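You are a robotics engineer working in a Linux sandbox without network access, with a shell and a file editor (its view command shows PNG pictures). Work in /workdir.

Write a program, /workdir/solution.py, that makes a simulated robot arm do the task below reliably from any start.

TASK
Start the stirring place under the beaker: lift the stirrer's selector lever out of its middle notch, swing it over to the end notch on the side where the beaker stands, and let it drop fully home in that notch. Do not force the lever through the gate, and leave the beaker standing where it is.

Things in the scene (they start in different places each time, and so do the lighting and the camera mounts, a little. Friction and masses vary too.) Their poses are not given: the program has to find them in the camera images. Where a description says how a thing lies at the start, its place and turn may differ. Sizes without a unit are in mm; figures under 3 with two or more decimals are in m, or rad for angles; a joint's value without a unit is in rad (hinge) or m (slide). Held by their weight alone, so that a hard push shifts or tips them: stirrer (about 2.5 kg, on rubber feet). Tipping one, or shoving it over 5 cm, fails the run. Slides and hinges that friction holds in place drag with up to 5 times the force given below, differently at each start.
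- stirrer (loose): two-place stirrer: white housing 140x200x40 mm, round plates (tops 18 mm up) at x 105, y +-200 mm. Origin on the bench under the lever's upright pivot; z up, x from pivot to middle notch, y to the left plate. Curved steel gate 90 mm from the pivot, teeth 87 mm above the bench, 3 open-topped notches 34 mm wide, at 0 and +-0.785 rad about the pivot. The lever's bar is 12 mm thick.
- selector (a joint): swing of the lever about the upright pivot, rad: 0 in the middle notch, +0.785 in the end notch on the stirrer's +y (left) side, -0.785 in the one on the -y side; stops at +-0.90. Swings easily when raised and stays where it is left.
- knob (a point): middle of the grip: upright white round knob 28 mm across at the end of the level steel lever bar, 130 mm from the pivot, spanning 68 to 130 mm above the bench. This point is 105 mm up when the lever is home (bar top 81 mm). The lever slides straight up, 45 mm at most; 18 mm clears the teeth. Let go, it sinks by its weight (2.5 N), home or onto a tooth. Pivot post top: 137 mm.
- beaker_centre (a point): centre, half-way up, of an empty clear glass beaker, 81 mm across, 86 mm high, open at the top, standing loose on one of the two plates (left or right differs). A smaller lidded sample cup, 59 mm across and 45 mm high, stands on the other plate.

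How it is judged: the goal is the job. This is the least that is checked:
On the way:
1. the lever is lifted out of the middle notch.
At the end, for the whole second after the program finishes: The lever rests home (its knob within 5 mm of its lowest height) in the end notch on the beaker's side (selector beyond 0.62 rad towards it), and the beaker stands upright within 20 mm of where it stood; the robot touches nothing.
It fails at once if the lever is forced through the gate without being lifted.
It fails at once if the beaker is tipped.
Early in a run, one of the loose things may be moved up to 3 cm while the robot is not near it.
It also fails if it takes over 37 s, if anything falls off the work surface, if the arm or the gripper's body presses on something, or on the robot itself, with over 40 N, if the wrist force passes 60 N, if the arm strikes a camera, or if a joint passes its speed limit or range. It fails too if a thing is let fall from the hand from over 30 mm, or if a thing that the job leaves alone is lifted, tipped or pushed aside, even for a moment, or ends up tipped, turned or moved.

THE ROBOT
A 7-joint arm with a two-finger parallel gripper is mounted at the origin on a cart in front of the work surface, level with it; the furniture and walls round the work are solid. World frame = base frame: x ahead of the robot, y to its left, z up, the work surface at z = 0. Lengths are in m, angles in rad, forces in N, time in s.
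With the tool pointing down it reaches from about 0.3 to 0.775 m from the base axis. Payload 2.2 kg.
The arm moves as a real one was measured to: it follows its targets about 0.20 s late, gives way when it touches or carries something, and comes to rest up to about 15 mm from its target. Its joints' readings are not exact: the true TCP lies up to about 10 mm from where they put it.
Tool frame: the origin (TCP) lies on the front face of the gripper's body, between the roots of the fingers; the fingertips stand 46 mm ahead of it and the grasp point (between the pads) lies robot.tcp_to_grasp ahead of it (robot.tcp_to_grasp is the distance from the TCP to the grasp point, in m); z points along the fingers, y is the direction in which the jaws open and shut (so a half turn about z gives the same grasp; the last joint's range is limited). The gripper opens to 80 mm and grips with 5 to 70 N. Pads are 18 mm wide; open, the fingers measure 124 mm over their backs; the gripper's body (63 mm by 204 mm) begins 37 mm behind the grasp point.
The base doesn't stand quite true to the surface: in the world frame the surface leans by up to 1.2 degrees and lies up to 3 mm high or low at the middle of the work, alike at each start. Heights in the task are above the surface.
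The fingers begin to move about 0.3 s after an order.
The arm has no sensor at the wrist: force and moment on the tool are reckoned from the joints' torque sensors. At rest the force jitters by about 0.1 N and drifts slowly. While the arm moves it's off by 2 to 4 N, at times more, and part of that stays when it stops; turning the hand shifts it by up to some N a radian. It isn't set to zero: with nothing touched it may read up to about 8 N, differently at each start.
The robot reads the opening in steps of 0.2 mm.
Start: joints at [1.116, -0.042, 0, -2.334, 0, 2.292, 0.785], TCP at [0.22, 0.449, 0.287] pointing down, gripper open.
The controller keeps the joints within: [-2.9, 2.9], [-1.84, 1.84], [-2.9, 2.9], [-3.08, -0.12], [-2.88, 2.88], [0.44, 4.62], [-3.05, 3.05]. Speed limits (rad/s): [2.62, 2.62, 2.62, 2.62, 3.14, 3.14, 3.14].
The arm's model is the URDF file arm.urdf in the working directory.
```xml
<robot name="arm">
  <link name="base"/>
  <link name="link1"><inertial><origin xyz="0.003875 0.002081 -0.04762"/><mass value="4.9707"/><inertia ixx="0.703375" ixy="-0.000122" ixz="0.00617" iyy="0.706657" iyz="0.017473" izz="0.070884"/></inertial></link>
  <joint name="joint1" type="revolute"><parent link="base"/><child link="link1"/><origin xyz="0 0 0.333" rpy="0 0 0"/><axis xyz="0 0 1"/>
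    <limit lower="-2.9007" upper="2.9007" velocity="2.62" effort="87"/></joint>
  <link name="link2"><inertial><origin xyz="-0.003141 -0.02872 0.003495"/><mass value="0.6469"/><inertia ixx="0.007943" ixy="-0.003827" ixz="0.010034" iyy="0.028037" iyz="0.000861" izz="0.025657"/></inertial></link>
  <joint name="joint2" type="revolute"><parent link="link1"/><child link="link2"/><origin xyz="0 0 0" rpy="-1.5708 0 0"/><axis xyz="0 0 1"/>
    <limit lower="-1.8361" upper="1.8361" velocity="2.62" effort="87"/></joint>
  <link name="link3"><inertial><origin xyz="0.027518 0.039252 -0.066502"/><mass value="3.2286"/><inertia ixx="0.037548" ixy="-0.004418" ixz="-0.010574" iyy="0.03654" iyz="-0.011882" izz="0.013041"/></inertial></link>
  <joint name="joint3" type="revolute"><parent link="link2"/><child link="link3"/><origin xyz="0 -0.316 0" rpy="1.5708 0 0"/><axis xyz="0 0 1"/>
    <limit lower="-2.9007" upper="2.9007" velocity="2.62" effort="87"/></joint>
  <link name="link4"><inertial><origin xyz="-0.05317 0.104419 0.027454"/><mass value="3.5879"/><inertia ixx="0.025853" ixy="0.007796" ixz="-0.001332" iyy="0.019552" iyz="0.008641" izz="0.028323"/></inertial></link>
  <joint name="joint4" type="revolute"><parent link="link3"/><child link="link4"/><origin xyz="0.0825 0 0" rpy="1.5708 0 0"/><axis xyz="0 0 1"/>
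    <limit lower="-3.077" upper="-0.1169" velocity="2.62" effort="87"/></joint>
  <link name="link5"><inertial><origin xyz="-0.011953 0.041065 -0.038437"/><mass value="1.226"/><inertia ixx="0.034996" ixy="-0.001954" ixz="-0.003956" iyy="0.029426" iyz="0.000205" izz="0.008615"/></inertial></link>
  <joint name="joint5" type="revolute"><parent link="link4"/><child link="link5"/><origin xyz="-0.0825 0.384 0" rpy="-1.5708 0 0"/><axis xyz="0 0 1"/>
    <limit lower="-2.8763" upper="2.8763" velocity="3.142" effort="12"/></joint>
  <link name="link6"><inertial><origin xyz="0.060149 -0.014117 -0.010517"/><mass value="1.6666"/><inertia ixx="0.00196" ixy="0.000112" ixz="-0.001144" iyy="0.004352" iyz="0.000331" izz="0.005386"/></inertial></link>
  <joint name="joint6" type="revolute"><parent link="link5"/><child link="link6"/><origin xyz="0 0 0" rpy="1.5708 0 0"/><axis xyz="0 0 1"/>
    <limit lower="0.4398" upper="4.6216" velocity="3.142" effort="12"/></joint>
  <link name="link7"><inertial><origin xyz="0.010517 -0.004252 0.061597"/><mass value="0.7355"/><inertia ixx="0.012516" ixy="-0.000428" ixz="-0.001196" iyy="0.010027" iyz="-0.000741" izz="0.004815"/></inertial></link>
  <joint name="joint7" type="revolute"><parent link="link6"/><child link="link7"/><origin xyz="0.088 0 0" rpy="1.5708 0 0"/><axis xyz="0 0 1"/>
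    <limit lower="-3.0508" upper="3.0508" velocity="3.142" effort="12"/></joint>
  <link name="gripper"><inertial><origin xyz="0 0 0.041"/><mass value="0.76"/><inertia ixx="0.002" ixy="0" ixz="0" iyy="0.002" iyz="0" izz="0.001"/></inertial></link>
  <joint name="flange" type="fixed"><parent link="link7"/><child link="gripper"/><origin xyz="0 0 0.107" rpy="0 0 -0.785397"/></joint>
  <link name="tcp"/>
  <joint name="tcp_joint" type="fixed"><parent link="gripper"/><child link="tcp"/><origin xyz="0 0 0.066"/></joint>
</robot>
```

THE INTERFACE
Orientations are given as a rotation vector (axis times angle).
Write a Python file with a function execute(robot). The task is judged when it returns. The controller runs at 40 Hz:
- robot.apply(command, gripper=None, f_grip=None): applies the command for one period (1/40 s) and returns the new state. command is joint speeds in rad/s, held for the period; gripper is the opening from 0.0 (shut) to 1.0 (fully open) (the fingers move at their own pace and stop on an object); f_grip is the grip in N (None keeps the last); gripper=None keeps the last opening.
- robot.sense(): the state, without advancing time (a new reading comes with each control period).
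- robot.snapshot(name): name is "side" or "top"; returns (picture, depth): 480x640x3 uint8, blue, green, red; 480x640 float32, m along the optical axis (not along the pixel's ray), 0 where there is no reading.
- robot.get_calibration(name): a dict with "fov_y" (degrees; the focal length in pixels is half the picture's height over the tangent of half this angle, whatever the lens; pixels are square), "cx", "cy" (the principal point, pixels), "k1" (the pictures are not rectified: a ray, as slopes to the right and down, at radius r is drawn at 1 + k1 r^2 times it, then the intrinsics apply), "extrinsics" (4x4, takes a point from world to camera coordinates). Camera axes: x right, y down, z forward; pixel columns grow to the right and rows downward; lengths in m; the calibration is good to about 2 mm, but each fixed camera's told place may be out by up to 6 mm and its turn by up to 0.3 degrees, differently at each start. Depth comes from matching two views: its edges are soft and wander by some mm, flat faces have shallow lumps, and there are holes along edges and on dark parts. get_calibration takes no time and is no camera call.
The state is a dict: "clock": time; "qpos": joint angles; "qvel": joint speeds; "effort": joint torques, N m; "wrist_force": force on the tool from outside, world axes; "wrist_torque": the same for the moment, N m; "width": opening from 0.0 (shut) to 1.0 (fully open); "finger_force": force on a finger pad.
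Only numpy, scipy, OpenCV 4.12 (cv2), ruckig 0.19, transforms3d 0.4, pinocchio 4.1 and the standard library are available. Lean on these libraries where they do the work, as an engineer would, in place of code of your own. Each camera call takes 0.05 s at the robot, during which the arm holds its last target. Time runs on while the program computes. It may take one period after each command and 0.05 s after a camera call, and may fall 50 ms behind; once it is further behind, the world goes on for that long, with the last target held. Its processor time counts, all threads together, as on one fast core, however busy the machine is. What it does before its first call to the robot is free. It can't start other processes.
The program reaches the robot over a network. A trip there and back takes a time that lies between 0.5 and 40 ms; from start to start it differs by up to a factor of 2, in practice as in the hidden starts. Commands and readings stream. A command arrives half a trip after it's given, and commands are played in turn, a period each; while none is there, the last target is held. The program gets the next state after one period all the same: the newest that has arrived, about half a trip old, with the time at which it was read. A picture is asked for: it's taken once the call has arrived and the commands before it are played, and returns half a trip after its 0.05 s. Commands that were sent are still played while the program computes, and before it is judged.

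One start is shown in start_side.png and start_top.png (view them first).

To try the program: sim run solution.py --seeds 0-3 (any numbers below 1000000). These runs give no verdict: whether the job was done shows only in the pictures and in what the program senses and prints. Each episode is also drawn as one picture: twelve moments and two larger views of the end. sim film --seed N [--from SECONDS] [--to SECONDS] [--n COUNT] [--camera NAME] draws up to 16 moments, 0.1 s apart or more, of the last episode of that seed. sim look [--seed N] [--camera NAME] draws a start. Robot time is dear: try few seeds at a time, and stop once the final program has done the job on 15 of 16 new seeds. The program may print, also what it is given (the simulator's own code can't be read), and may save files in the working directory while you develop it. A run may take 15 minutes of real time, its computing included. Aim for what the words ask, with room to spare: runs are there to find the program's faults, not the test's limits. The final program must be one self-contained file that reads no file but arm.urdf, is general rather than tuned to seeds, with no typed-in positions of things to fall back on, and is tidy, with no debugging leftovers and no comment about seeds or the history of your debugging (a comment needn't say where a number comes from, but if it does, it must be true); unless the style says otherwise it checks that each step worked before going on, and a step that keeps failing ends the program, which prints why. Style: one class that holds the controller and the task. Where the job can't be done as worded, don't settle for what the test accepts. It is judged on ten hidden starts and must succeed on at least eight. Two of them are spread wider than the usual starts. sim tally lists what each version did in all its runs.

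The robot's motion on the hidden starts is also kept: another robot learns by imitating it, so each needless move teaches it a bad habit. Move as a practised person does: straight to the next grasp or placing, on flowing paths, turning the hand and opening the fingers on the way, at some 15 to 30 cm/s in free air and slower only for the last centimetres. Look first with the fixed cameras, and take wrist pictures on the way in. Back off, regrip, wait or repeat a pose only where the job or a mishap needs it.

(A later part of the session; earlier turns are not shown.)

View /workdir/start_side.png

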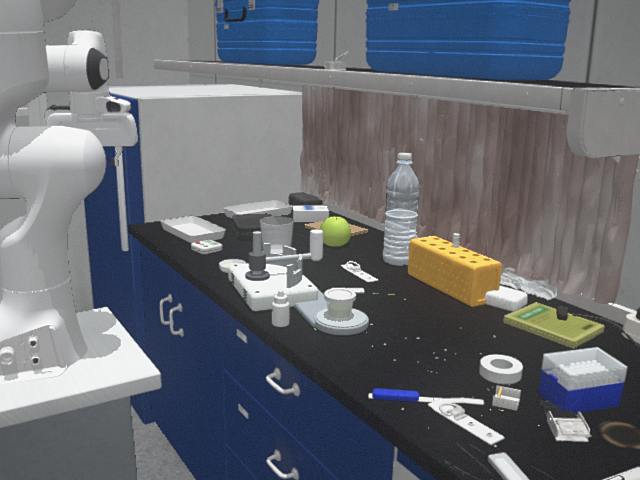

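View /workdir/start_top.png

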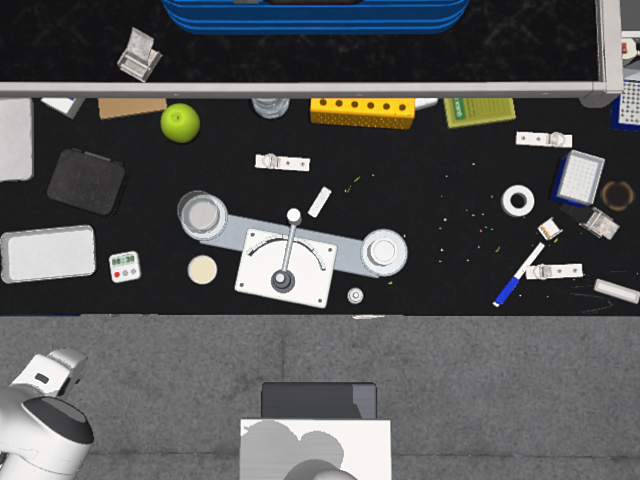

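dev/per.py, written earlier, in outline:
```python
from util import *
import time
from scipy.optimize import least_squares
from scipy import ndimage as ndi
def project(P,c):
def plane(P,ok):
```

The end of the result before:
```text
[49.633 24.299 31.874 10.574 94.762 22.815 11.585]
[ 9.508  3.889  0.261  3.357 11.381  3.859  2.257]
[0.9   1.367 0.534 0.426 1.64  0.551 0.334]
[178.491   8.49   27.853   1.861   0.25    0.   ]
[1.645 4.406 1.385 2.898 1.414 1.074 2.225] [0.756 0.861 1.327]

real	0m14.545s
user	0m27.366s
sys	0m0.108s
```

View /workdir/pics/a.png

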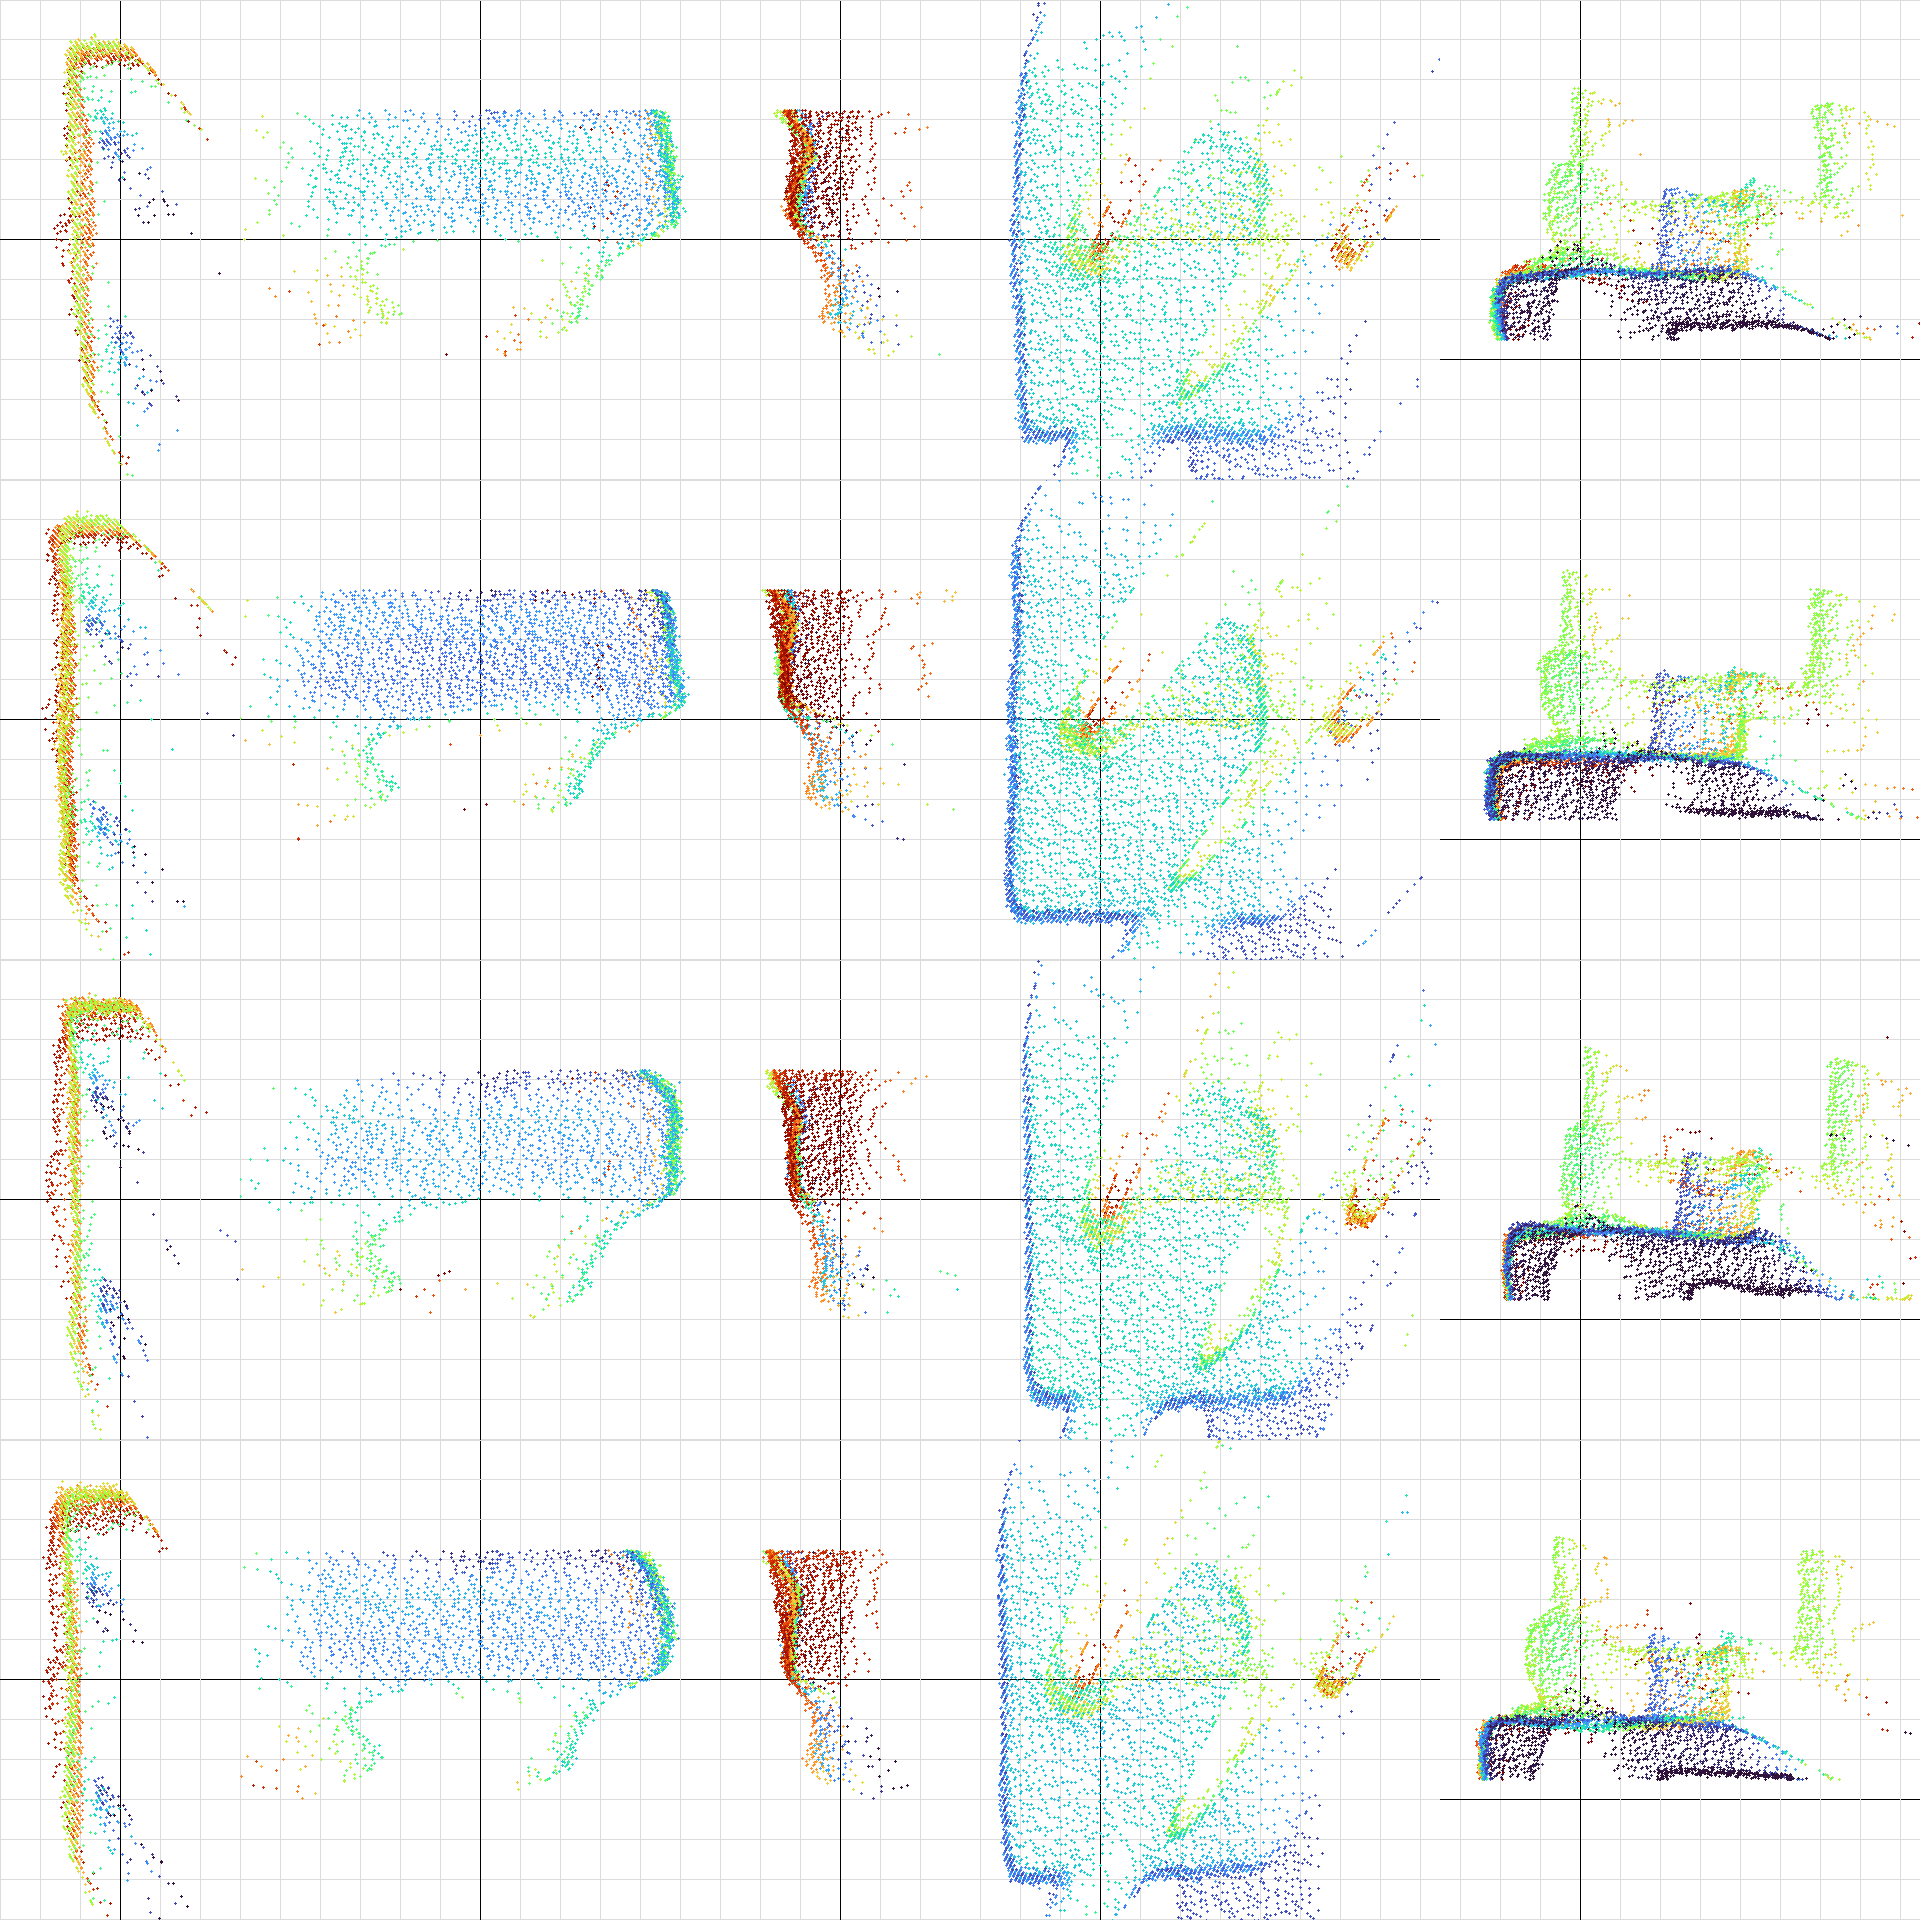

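```bash
cd /workdir; cat > solution.py <<'E'
"""Move the stirrer's selector lever to the end notch on the beaker's side.

The top camera finds the stirrer and the beaker. On the way in, one side picture shows the
hand and the stirrer together, which cancels the errors of the camera and of the joint
readings and catches a stirrer that has been moved. The hand grips the knob with its jaws
across the lever, lifts it, turns with it about the pivot and sets it down in the notch.
"""
import cv2
import numpy as np
import pinocchio as pin
from ruckig import InputParameter, Ruckig, Trajectory
from scipy.interpolate import BPoly
from scipy.optimize import least_squares

DT = 1 / 40
UP = np.array([0.0, 0.0, 1.0])

# Stirrer, in its own frame (m, rad).
HOUSING_CENTRE = np.array([0.030, 0.0, 0.020])
HOUSING_HALF = np.array([0.070, 0.100, 0.020])
PLATE_X, PLATE_Y, PLATE_TOP = 0.105, 0.200, 0.018
BEAKER_HEIGHT, CUP_HEIGHT = 0.086, 0.045
POST_RADIUS, POST_TOP = 0.008, 0.137
HUB_RADIUS, HUB_BOTTOM, HUB_TOP = 0.017, 0.060, 0.095
LEVER_LENGTH = 0.130
KNOB_RADIUS, KNOB_BOTTOM, KNOB_TOP = 0.014, 0.068, 0.130
END_NOTCH, NOTCH_PLAY = 0.785, 0.12
TEETH_LIFT = 0.018

# Hand, in the tool frame (m); the body's size is that of its lower part.
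BODY_CENTRE = np.array([0.0, 0.0, -0.040])
BODY_HALF = np.array([0.020, 0.100, 0.040])
FINGER_LENGTH, FULL_OPENING = 0.046, 0.080

# Handling. Heights are those of the grasp point above the bench.
GRIP_HEIGHT = 0.113
HOVER_HEIGHT = 0.180
CLEAR_HEIGHT = 0.185
LIFT = 0.031            # midway between clearing the teeth and the end of the slide
LEAN = 0.10             # the hand leans back, which keeps the wrist away from the shelf
GRIP_FORCE = 25.0
RELEASE_OPENING = 0.062
FINGER_DELAY = 0.3
FORCE_LIMIT = 14.0      # more than this means that something is in the way
ATTEMPTS = 3
LATEST_ATTEMPT = 26.0   # s; one that starts later would not end in time

# Tracking.
LAG = 0.17              # s, first-order part of the arm's lag
GAIN_P, GAIN_I = 1.0, 5.0
MAX_TRIM = np.array([0.012, 0.012, 0.012, 0.04, 0.04, 0.04])
MAX_JOINT_SPEED = 1.8
PICTURE_AGE = 0.05      # s between a picture and the first reading after it


class StepFailed(Exception):
    """A step did not have its expected outcome."""


def turn(yaw):
    return pin.rpy.rpyToMatrix(0.0, 0.0, yaw)


def ease(t, start, duration):
    """Minimum-jerk step from 0 to 1."""
    u = min(max((t - start) / duration, 0.0), 1.0)
    return u ** 3 * (10 - 15 * u + 6 * u * u)


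def box_distance(points, centre, half, rounding):
    """Signed distance to a box with rounded edges."""
    d = np.abs(points - centre) - half + rounding
    return np.linalg.norm(np.maximum(d, 0), axis=1) + np.minimum(d.max(axis=1), 0) - rounding


def cylinder_distance(points, xy, radius, bottom, top):
    """Signed distance to an upright cylinder."""
    across = np.hypot(points[:, 0] - xy[0], points[:, 1] - xy[1]) - radius
    along = np.maximum(bottom - points[:, 2], points[:, 2] - top)
    outside = np.hypot(np.maximum(across, 0), np.maximum(along, 0))
    return outside + np.minimum(np.maximum(across, along), 0)


def thin(points, count):
    return points[::len(points) // count + 1]


class SelectorTask:
    """Poses are (x, y, z, yaw). The stirrer's is that of its origin; the hand's is that of its
    grasp point, with the jaws closing across the yaw direction."""

    def __init__(self, robot):
        self.model = pin.buildModelFromUrdf("arm.urdf")
        self.data = self.model.createData()
        self.tcp = self.model.getFrameId("tcp")
        self.robot = robot
        self.grasp_offset = pin.SE3(np.eye(3), robot.tcp_to_grasp * UP)
        self.cameras = {name: self.camera_rays(name) for name in ("top", "side")}

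        self.state = robot.sense()
        self.joint_target = np.array(self.state["qpos"])
        hand = self.hand_frame(self.joint_target)
        self.pose = np.r_[hand.translation, np.arctan2(hand.rotation[1, 0], hand.rotation[0, 0])]
        self.lean = 0.0
        self.expected = hand
        self.trim = np.zeros(6)
        self.opening = FULL_OPENING
        self.force = np.array(self.state["wrist_force"])
        self.force_zero = self.force.copy()

        self.stirrer = None             # in the frame of the joint readings
        self.swing = 0.0                # the lever's angle
        self.raised = 0.0               # the lever's height above home
        self.side = 0                   # +1: the beaker is on the stirrer's left
        self.camera_shift = np.zeros(3)  # side camera's frame less that of the joint readings

    # ------------------------------------------------------------------ task

    def run(self):
        try:
            self.find_stirrer()
            self.approach()
            self.shift_lever()
        except StepFailed as failure:
            print(f"Giving up: {failure}")

    def shift_lever(self):
        for attempt in range(1, ATTEMPTS + 1):
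            try:
                self.grip_knob()
                self.carry_lever()
            except StepFailed as failure:
                print(f"Attempt {attempt}: {failure}")
            self.let_go()
            self.look_from_side()
            report = f"lever at {self.swing:+.2f} rad, {self.raised * 1000:+.0f} mm from home"
            in_notch = abs(self.swing - self.side * END_NOTCH) < NOTCH_PLAY
            if in_notch and self.raised < TEETH_LIFT / 2:
                print(f"Done: {report}, beaker on the {'left' if self.side > 0 else 'right'}")
                return
            print(f"Attempt {attempt}: {report}")
            if self.state["clock"] > LATEST_ATTEMPT:
                break
        raise StepFailed("the lever is not home in the end notch")

    def approach(self):
        """Sweep from the start to just above the knob, and look again while arriving."""
        start, end = self.pose.copy(), self.knob_pose(self.swing, HOVER_HEIGHT)
        heading = (start - end)[:2] / np.linalg.norm((start - end)[:2])
        corner = end[:3] + np.r_[0.05 * heading, 0.06]
        curve = BPoly(np.array([start[:3], (start[:3] + corner) / 2, corner, end[:3]])[:, None], [0, 1])
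        knots = np.linspace(0, 1, 200)
        lengths = np.r_[0, np.cumsum(np.linalg.norm(np.diff(curve(knots), axis=0), axis=1))]

        limits, timing = InputParameter(1), Trajectory(1)
        limits.target_position = [lengths[-1]]
        limits.max_velocity, limits.max_acceleration, limits.max_jerk = [0.30], [0.7], [3.0]
        Ruckig(1).calculate(limits, timing)

        for t in np.arange(DT, timing.duration - 0.1, DT):
            position = curve(np.interp(timing.at_time(t)[0][0], lengths, knots))
            turned = ease(t, 0.0, timing.duration)
            self.lean = LEAN * turned
            self.step(np.r_[position, start[3] + (end[3] - start[3]) * turned])
        self.look_from_side()

    def grip_knob(self):
        """Come down round the knob, over it first, and close the fingers while arriving."""
        start, end = self.pose.copy(), self.knob_pose(self.swing, GRIP_HEIGHT + self.raised)
        across = 0.35 + 9.0 * np.linalg.norm((end - start)[:2])
        down_start, down = max(across - 0.55, 0.0), 0.8
        self.force_zero = self.force.copy()
        for t in np.arange(DT, down_start + down + DT, DT):
            share = np.full(4, ease(t, 0.0, across))
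            share[2] = ease(t, down_start, down)
            self.opening = 0.0 if t > down_start + down - FINGER_DELAY else FULL_OPENING
            self.step(start + (end - start) * share)
            self.check_force("coming down to the knob")

        for _ in np.arange(0.0, 1.5, DT):
            width = self.width()
            self.step(end)
            if self.width() < 0.045 and width - self.width() < 0.0003:
                break
        self.check_grip()

    def carry_lever(self):
        """Lift, swing and lower in one arch. The swing waits until the bar is over the teeth."""
        first, last = self.swing, self.side * END_NOTCH
        low, high = GRIP_HEIGHT + self.raised, GRIP_HEIGHT + LIFT
        rise, sweep, sink = 0.6, 0.5 + 0.7 * abs(last - first), 0.65
        base = self.hand_frame(self.state["qpos"]).translation[2] - self.raised
        self.force_zero = self.force.copy()

        def lifted():
            return self.hand_frame(self.state["qpos"]).translation[2] - base

        def advance(t, sweep_start):
            self.swing = first + (last - first) * ease(t, sweep_start, sweep)
            height = (low + (high - low) * ease(t, 0.0, rise)
                      - LIFT * ease(t, sweep_start + sweep - 0.25, sink))
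            self.step(self.knob_pose(self.swing, height), held=True)
            self.check_grip()
            self.check_force("carrying the lever")

        t = 0.0
        while lifted() < TEETH_LIFT:
            t += DT
            if t > rise + 1.0:
                raise StepFailed("the lever does not rise")
            advance(t, np.inf)
        sweep_start = t
        end = sweep_start + sweep - 0.25 + sink
        while t < end - 0.1 or lifted() > 0.006:
            t += DT
            if t > end + 1.0:
                raise StepFailed("the lever does not go down into the notch")
            advance(t, sweep_start)
        self.rest_pose = self.knob_pose(last, GRIP_HEIGHT)

    def let_go(self):
        """Open the fingers and rise clear of the knob."""
        self.opening = RELEASE_OPENING
        start = self.pose.copy()
        for _ in np.arange(0.0, 1.5, DT):
            self.step(start, held=True)
            if self.width() > 2 * KNOB_RADIUS + 0.008:
                break
        else:
            raise StepFailed("the fingers do not open")
        rise = np.r_[(self.stirrer[2] + CLEAR_HEIGHT - start[2]) * UP, 0.0]
        for t in np.arange(DT, 0.85, DT):
            self.step(start + rise * ease(t, 0.0, 0.7))

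    def knob_pose(self, swing, height):
        yaw = self.stirrer[3] + swing
        return np.r_[self.stirrer[:3] + turn(yaw) @ [LEVER_LENGTH, 0.0, height], yaw]

    def width(self):
        return self.state["width"] * FULL_OPENING

    def check_grip(self):
        if abs(self.width() - 2 * KNOB_RADIUS) > 0.005:
            raise StepFailed(f"no grip on the knob (fingers {self.width() * 1000:.0f} mm apart)")

    def check_force(self, doing):
        force = np.linalg.norm(self.force - self.force_zero)
        if force > FORCE_LIMIT:
            raise StepFailed(f"met {force:.0f} N while {doing}")

    # ------------------------------------------------------------ controller

    def hand_frame(self, q):
        pin.framesForwardKinematics(self.model, self.data, np.asarray(q))
        return self.data.oMf[self.tcp] * self.grasp_offset

    @staticmethod
    def difference(a, b):
        """Shift and turn from frame b to frame a, in world axes."""
        return np.r_[a.translation - b.translation, pin.log3(a.rotation @ b.rotation.T)]

    @staticmethod
    def displaced(frame, change):
        return pin.SE3(pin.exp3(change[3:]) @ frame.rotation, frame.translation + change[:3])

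    def expect(self, frame, duration):
        """Advance the estimate of where a frictionless arm would be."""
        share = 1 - np.exp(-duration / LAG)
        self.expected = self.displaced(self.expected, share * self.difference(frame, self.expected))

    def step(self, pose, held=False):
        """Drive the hand towards a pose for one period.

        Feedback on the joint readings takes out what joint friction leaves. While the knob is
        held, the lever sets the distance from the pivot, so there is none in that direction.
        """
        self.pose = pose
        wanted = pin.SE3(pin.rpy.rpyToMatrix(np.pi, -self.lean, pose[3]), pose[:3])
        error = self.difference(self.expected, self.hand_frame(self.state["qpos"]))
        error = np.clip(error, -MAX_TRIM, MAX_TRIM)
        self.trim = np.clip(self.trim + GAIN_I * DT * error, -MAX_TRIM, MAX_TRIM)
        target = self.displaced(wanted, self.trim + GAIN_P * error) * self.grasp_offset.inverse()

        q = self.joint_target.copy()
        for _ in range(2):
            jacobian = pin.computeFrameJacobian(self.model, self.data, q, self.tcp, pin.LOCAL_WORLD_ALIGNED)
            miss = self.difference(target, self.data.oMf[self.tcp])
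            elbow_upright = -0.05 * q[2] * np.eye(7)[2]
            q += elbow_upright + np.linalg.pinv(jacobian) @ (miss - jacobian @ elbow_upright)
        q = np.clip(q, self.model.lowerPositionLimit + 0.05, self.model.upperPositionLimit - 0.05)
        speeds = (q - self.joint_target) / DT
        speeds /= max(1.0, np.abs(speeds).max() / MAX_JOINT_SPEED)
        self.joint_target += speeds * DT

        before = self.state["clock"]
        self.state = self.robot.apply(speeds, gripper=self.opening / FULL_OPENING, f_grip=GRIP_FORCE)
        self.expect(wanted, self.state["clock"] - before)
        self.force += 0.4 * (self.state["wrist_force"] - self.force)

    # ------------------------------------------------------------ perception

    def camera_rays(self, name):
        """The camera's place, and each pixel's ray per metre of depth, in the world frame."""
        calibration = self.robot.get_calibration(name)
        focal = 240 / np.tan(np.radians(calibration["fov_y"]) / 2)
        matrix = np.array([[focal, 0, calibration["cx"]], [0, focal, calibration["cy"]], [0, 0, 1]])
        distortion = np.array([calibration["k1"], 0, 0, 0])
        x, y = cv2.initInverseRectificationMap(matrix, distortion, None, np.eye(3), (640, 480), cv2.CV_32FC1)
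        to_world = np.linalg.inv(calibration["extrinsics"]).astype(np.float32)
        return to_world[:3, 3], np.dstack([x, y, np.ones_like(x)]) @ to_world[:3, :3].T

    def scan(self, name):
        """World points of one depth picture, and masks of the valid and of the sharp ones."""
        depth = self.robot.snapshot(name)[1]
        origin, rays = self.cameras[name]
        smooth = cv2.medianBlur(depth, 3)
        step = cv2.morphologyEx(smooth, cv2.MORPH_GRADIENT, np.ones((3, 3), np.uint8))
        return origin + rays * depth[..., None], depth > 0, (depth > 0) & (step < 0.025)

    @staticmethod
    def local(points, pose):
        return (points - pose[:3]) @ turn(pose[3])

    def find_stirrer(self):
        """Find the stirrer and the beaker's side in the top view."""
        for _ in range(ATTEMPTS):
            points, valid, sharp = self.scan("top")
            reach = np.hypot(points[..., 0], points[..., 1])
            valid &= (reach > 0.25) & (reach < 0.9)
            bench = self.bench_plane(points[valid & (np.abs(points[..., 2]) < 0.025)])
            height = points[..., 2] - points[..., :2] @ bench[:2] - bench[2]
            for pose in self.housing_candidates(points, height, valid):
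                pose[2] = bench @ [pose[0], pose[1], 1.0]
                try:
                    self.stirrer = self.fit_stirrer(points[sharp & valid & (height > 0.02)], pose)
                    self.side = self.beaker_side(self.local(points[valid & (height > 0.01)], self.stirrer))
                    return
                except StepFailed as failure:
                    print(f"Top view: {failure}")
        raise StepFailed("the stirrer and its beaker were not found")

    @staticmethod
    def bench_plane(points):
        """Coefficients of z = a x + b y + c."""
        points = thin(points, 4000)
        terms = np.c_[points[:, :2], np.ones(len(points))]
        near = np.abs(points[:, 2] - np.median(points[:, 2])) < 0.008
        for _ in range(4):
            plane = np.linalg.lstsq(terms[near], points[near, 2], rcond=None)[0]
            near = np.abs(points[:, 2] - terms @ plane) < 0.005
        return plane

    def housing_candidates(self, points, height, valid):
        """Stirrer poses for the raised patches that have the housing's size and a post."""
        raised = (valid & (height > 0.028) & (height < 0.16)).astype(np.uint8)
        raised = cv2.morphologyEx(raised, cv2.MORPH_CLOSE, np.ones((5, 5), np.uint8))
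        raised = cv2.morphologyEx(raised, cv2.MORPH_OPEN, np.ones((1, 1), np.uint8))
        raised = cv2.morphologyEx(raised, cv2.MORPH_OPEN, cv2.getStructuringElement(cv2.MORPH_ELLIPSE, (25, 25)))
        count, labels = cv2.connectedComponents(raised)
        level = valid & (np.abs(height - 2 * HOUSING_HALF[2]) < 0.012)
        tall = points[valid & (height > 0.11) & (height < 0.15)]
        for label in range(1, count):
            patch = points[level & (labels == label)]
            if len(patch) < 500:
                continue
            centre, size, angle = cv2.minAreaRect(np.ascontiguousarray(patch[:, :2]))
            if np.abs(np.sort(size) - 2 * HOUSING_HALF[:2]).max() > 0.035:
                continue
            short_side = np.radians(angle) + (np.pi / 2 if size[0] > size[1] else 0.0)
            for yaw in (short_side, short_side + np.pi):
                pivot = np.array(centre) - HOUSING_CENTRE[0] * turn(yaw)[:2, 0]
                if (np.linalg.norm(tall[:, :2] - pivot, axis=1) < 0.025).sum() >= 8:
                    yield np.r_[pivot, 0.0, (yaw + np.pi) % (2 * np.pi) - np.pi]

    @staticmethod
    def beaker_side(points):
        """The beaker's wall rises above the cup's lid; the cup's lid is solid where the beaker is hollow."""
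        scores = []
        for side in (1, -1):
            over = np.hypot(points[:, 0] - PLATE_X, points[:, 1] - side * PLATE_Y) < 0.075
            height = points[over, 2] - PLATE_TOP
            wall = ((height > CUP_HEIGHT + 0.014) & (height < BEAKER_HEIGHT + 0.015)).sum()
            lid = (np.abs(height - CUP_HEIGHT) < 0.008).sum()
            scores.append((wall - lid) / max(wall + lid, 50))
        if abs(scores[0] - scores[1]) < 0.3:
            raise StepFailed("the beaker cannot be told from the cup")
        return 1 if scores[0] > scores[1] else -1

    def fit_stirrer(self, points, guess):
        """Fit housing, hub and post to the points, starting from a pose up to 5 cm out."""
        local = self.local(points, guess)
        near = (np.abs(local[:, :2] - HOUSING_CENTRE[:2]) < HOUSING_HALF[:2] + 0.06).all(axis=1)
        points, local = points[near], local[near]
        post = (local[:, 2] > 0.105) & (local[:, 2] < 0.145) & (np.hypot(local[:, 0], local[:, 1]) < 0.06)
        if post.sum() < 5:
            raise StepFailed("the pivot post is not in sight")
        pose = np.r_[np.median(points[post, :2], axis=0), guess[2:]]

        def distance(pose, points):
            p = self.local(points, pose)
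            return np.minimum.reduce([box_distance(p, HOUSING_CENTRE, HOUSING_HALF, 0.005),
                                      cylinder_distance(p, (0, 0), HUB_RADIUS, HUB_BOTTOM, HUB_TOP),
                                      cylinder_distance(p, (0, 0), POST_RADIUS, 0.0, POST_TOP)])

        points = thin(points[(local[:, 2] > 0.018) & (local[:, 2] < 0.145)], 2500)
        for gate in (0.025, 0.008):
            close = points[np.abs(distance(pose, points)) < gate]
            if len(close) < 300:
                raise StepFailed("the housing is not where it should be")
            pose = least_squares(distance, pose, args=(close,), loss="cauchy", f_scale=gate / 3,
                                 x_scale=[1, 1, 1, 10], xtol=1e-4, ftol=1e-3, max_nfev=12).x
        return pose

    def fit_knob(self, points, stirrer, camera):
        """The lever's swing and its height above home."""
        p = self.local(points, stirrer)
        ring = np.abs(np.hypot(p[:, 0], p[:, 1]) - LEVER_LENGTH) < 0.022
        p = p[ring & (p[:, 0] > 0.05) & (p[:, 2] > 0.095) & (p[:, 2] < 0.175)]
        stem = p[(p[:, 2] > 0.11) & (p[:, 2] < 0.135)]
        if len(stem) < 10:
            raise StepFailed("the knob is not in sight")
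        face = np.median(stem[:, :2], axis=0)
        sight = face - self.local(camera, stirrer)[:2]
        centre = face + 0.7 * KNOB_RADIUS * sight / np.linalg.norm(sight)
        knob = p[np.linalg.norm(p[:, :2] - centre, axis=1) < KNOB_RADIUS + 0.006]
        self.knob_dbg = centre
        return np.arctan2(centre[1], centre[0]), np.percentile(knob[:, 2], 97) - KNOB_TOP

    def fit_hand(self, points, tool):
        """How far the hand is seen from where the joint readings put it, and the other points."""
        width = self.width()

        def distance(shift, p):
            p = p - shift
            thickness = 0.022 - 0.28 * np.clip(p[:, 2], 0, FINGER_LENGTH)
            finger = np.c_[p[:, 0], np.abs(p[:, 1]) - (width + thickness) / 2, p[:, 2] - FINGER_LENGTH / 2]
            half = np.c_[np.full(len(p), 0.010), thickness / 2, np.full(len(p), FINGER_LENGTH / 2)]
            return np.minimum(box_distance(p, BODY_CENTRE, BODY_HALF, 0.008), box_distance(finger, 0.0, half, 0.002))

        p = (points - tool.translation) @ tool.rotation
        hand = p[(np.abs(p[:, :2]) < BODY_HALF[:2] + 0.025).all(axis=1) & (p[:, 2] > -0.045) & (p[:, 2] < 0.06)]
        if len(hand) < 200:
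            raise StepFailed("the hand is not in sight")
        shift = least_squares(distance, np.zeros(3), args=(hand,), loss="cauchy", f_scale=0.003,
                              x_scale=0.01, ftol=1e-3, max_nfev=15).x
        self.hand_dbg = shift, hand
        if np.linalg.norm(shift) > 0.03:
            raise StepFailed("the hand is not seen where it should be")
        return tool.rotation @ shift, points[np.abs(distance(shift, p)) > 0.01]

    def look_from_side(self):
        """Place the stirrer and its lever relative to the hand, from one picture of both."""
        for _ in range(ATTEMPTS):
            points, _, sharp = self.scan("side")
            state = self.robot.sense()
            tool = self.hand_frame(state["qpos"] - PICTURE_AGE * state["qvel"]) * self.grasp_offset.inverse()
            points = points[sharp & (np.abs(points[..., 0] - self.stirrer[0]) < 0.25)
                            & (np.abs(points[..., 1] - self.stirrer[1]) < 0.3)]
            try:
                shift, points = self.fit_hand(points, tool)
                stirrer = self.fit_stirrer(points - shift, self.stirrer)
                self.swing, self.raised = self.fit_knob(points - shift, stirrer, self.cameras["side"][0])
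                self.stirrer, self.camera_shift = stirrer, shift
                return
            except StepFailed as failure:
                print(f"Side view: {failure}")
        raise StepFailed("the side camera does not show the hand and the lever")


def execute(robot):
    SelectorTask(robot).run()
E
cat > dev/off.py <<'E'
import sys,os,time; sys.path.insert(0,'/workdir'); os.chdir('/workdir')
from per import *
import solution as S
cv2.setNumThreads(1)
np.set_printoptions(precision=1,suppress=True,linewidth=170)
class Fake:
    tcp_to_grasp=.0374
    def __init__(s,d): s.d=d; s.im={'top':d['top'],'side':d['side']}; s.st=dict(clock=0,qpos=np.array([1.116,-.042,0,-2.334,0,2.292,.785]),qvel=np.zeros(7),wrist_force=np.zeros(3),width=1.)
    def get_calibration(s,n): return s.d[n+'_cal']
    def sense(s): return s.st
    def snapshot(s,n): return s.im[n]
def screws(d,pose):
    im=d['top'][0]; cal=d['top_cal']; P=cloud(d['top'][1],cal); c=plane(P,d['top'][1]>0)
    R=S.turn(pose[3])[:2,:2]; A=[];B=[]
    for x in(-.025,.085):
        for y in(-.085,.085):
            g=(np.stack(np.meshgrid(np.arange(-8,8.1,.25),np.arange(-8,8.1,.25)),-1)/1000+[x,y])@R.T+pose[:2]
            uv=project(np.dstack([g,g@c[:2]+c[2]+.04]),cal).astype(np.float32)
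            o=cv2.GaussianBlur(cv2.remap(im.mean(2).astype(np.float32),uv[...,0],uv[...,1],cv2.INTER_CUBIC),(0,0),6)
            A.append([x,y]);B.append(g.reshape(-1,2)[o.argmin()])
    A=np.array(A)@[1,1j];B=np.array(B)@[1,1j]; a=np.angle(((B-B.mean())*np.conj(A-A.mean())).sum()); o=B.mean()-A.mean()*np.exp(1j*a)
    return np.array([o.real,o.imag,c@[o.real,o.imag,1],a])
def cap(d,top,T):
    cal=d['top_cal']; P=cloud(top[1],cal); L=(P-T[:3,3])@T[:3,:3]
    m=(np.hypot(L[...,0],L[...,1])<.025)&(L[...,2]<-.2)&(top[1]>0); z=np.median(L[m][:,2])
    g=np.stack(np.meshgrid(np.arange(-60,60.1,.5),np.arange(-60,60.1,.5)),-1)/1000
    uv=project(np.dstack([g,g[...,0]*0+z])@T[:3,:3].T+T[:3,3],cal).astype(np.float32)
    o=cv2.remap(top[0].mean(2).astype(np.float32),uv[...,0],uv[...,1],cv2.INTER_CUBIC)
    an=np.linspace(0,2*np.pi,90,endpoint=False); best=(-1e9,)
    for r in np.arange(56,72,1.):
        k=np.zeros((161,161),np.float32); yy,xx=np.mgrid[-80:81,-80:81]; rr=np.hypot(xx,yy)
        k=(np.exp(-(rr-r-2.5)**2/3)-np.exp(-(rr-r+2.5)**2/3)).astype(np.float32); k-=k.mean()
        c=cv2.matchTemplate(o,k,cv2.TM_CCORR); j=np.unravel_index(c.argmax(),c.shape)
        if c.max()>best[0]: best=(c.max(),g[j[0]+80,j[1]+80],r/2)
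    return np.r_[best[1],z],best[2]
if __name__=='__main__':
  for f in files('c')+files('h'):
    d=load(f); r=Fake(d); t0=time.process_time(); k=S.SelectorTask(r); t1=time.process_time(); k.find_stirrer(); t2=time.process_time()
    sc=screws(d,k.stirrer); print(f[-13:],'side',k.side,k.stirrer*1000,'vs screws',(k.stirrer-sc)*1000,f'{t1-t0:.3f} {t2-t1:.3f}')
    for s,top,side in d.get('shots',[]):
        r.st=k.state=s; r.im['side']=side; t0=time.process_time(); k.look_from_side(); t1=time.process_time()
        T=fk(s['qpos']); c,rad=cap(d,top,T); sh=T[:3,:3]@(c+[0,0,.259])
        print('    hand',k.hand_dbg[0]*1000,'cap',c*1000,rad,'| side-top',(k.stirrer-(sc-np.r_[sh,0]))*1000,'knob',k.knob_dbg*1000,round(k.raised*1000,1),f'{t1-t0:.3f}')
E
cd dev; OMP_NUM_THREADS=1 python off.py
```

```text
/c0_37121.pkl side -1 [474.6 117.5  -1.3 168.4] vs screws [  2.3   1.5   0.9 -10.9] 0.093 0.040
/c1_37141.pkl side -1 [ 456.1  -44.4    5.7 -136.4] vs screws [  2.8  -1.5  -0.  -13.2] 0.088 0.029
/c2_37188.pkl side -1 [455.4 -36.8   1.   27.7] vs screws [ 0.2  0.   0.1 -6.3] 0.087 0.029
/c3_37202.pkl side -1 [ 463.6  -45.6    7.2 -153.6] vs screws [ 1.8 -0.8 -0.1 10.4] 0.080 0.028
/h4_94856.pkl side 1 [470.    6.9   1.7 -40.3] vs screws [ 1.9 -0.   0.7  6.7] 0.085 0.028
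    hand [-1.  -3.3  2.5] cap [  -1.5    1.5 -245.7] 33.0 | side-top [ 2.2 -1.4 -7.7  7.2] knob [128.1   0. ] -6.0 0.027
    hand [-7.5 -2.   2.5] cap [  -0.5    1.  -246.4] 32.5 | side-top [ 5.3 -3.  -6.6 17.2] knob [129.7  -3.9] -1.3 0.026
/h5_94994.pkl side -1 [451.  -96.    6.8  61.1] vs screws [ 1.9 -1.7 -0.2 11.7] 0.082 0.027
    hand [-7.5 -2.  -1. ] cap [  -3.    -0.5 -245. ] 32.5 | side-top [  2.3  -2.4 -13.7   5.2] knob [128.4   3.7] -7.5 0.031
    hand [-9.6  3.8 -1.6] cap [  -3.5    1.  -245.8] 32.0 | side-top [  3.2  -2.9 -13.6  -1. ] knob [130.1   3.9] -5.2 0.027
/h6_95684.pkl side -1 [ 466.5  -45.1   -1.9 -161.9] vs screws [ 1.3 -0.8  0.7 -0.3] 0.084 0.029
    hand [-2.7 -2.4  9.1] cap [  -6.     0.  -238.6] 33.0 | side-top [  1.3  -3.4  -7.8 -17.7] knob [129.5  -0.4] -4.8 0.036
    hand [-6.2  2.   2. ] cap [  -5.     4.  -238.7] 32.5 | side-top [  4.3  -3.4 -14.1 -29.5] knob [130.1   3.6] -6.6 0.028
/h7_95991.pkl side 1 [437.4 -49.5   4.8 -61.3] vs screws [  3.3   0.3   0.2 -23.4] 0.094 0.028
    hand [-4.7 -6.7  5.8] cap [  -1.5    0.  -246.4] 33.0 | side-top [ -0.7  -2.6  -7.7 -12.5] knob [128.7   1.9] -5.2 0.026
    hand [-11.7  -2.   -0.7] cap [  -1.5    0.  -246.3] 32.5 | side-top [  0.8  -5.2 -15.  -10.1] knob [126.3   2.7] -3.6 0.028
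```

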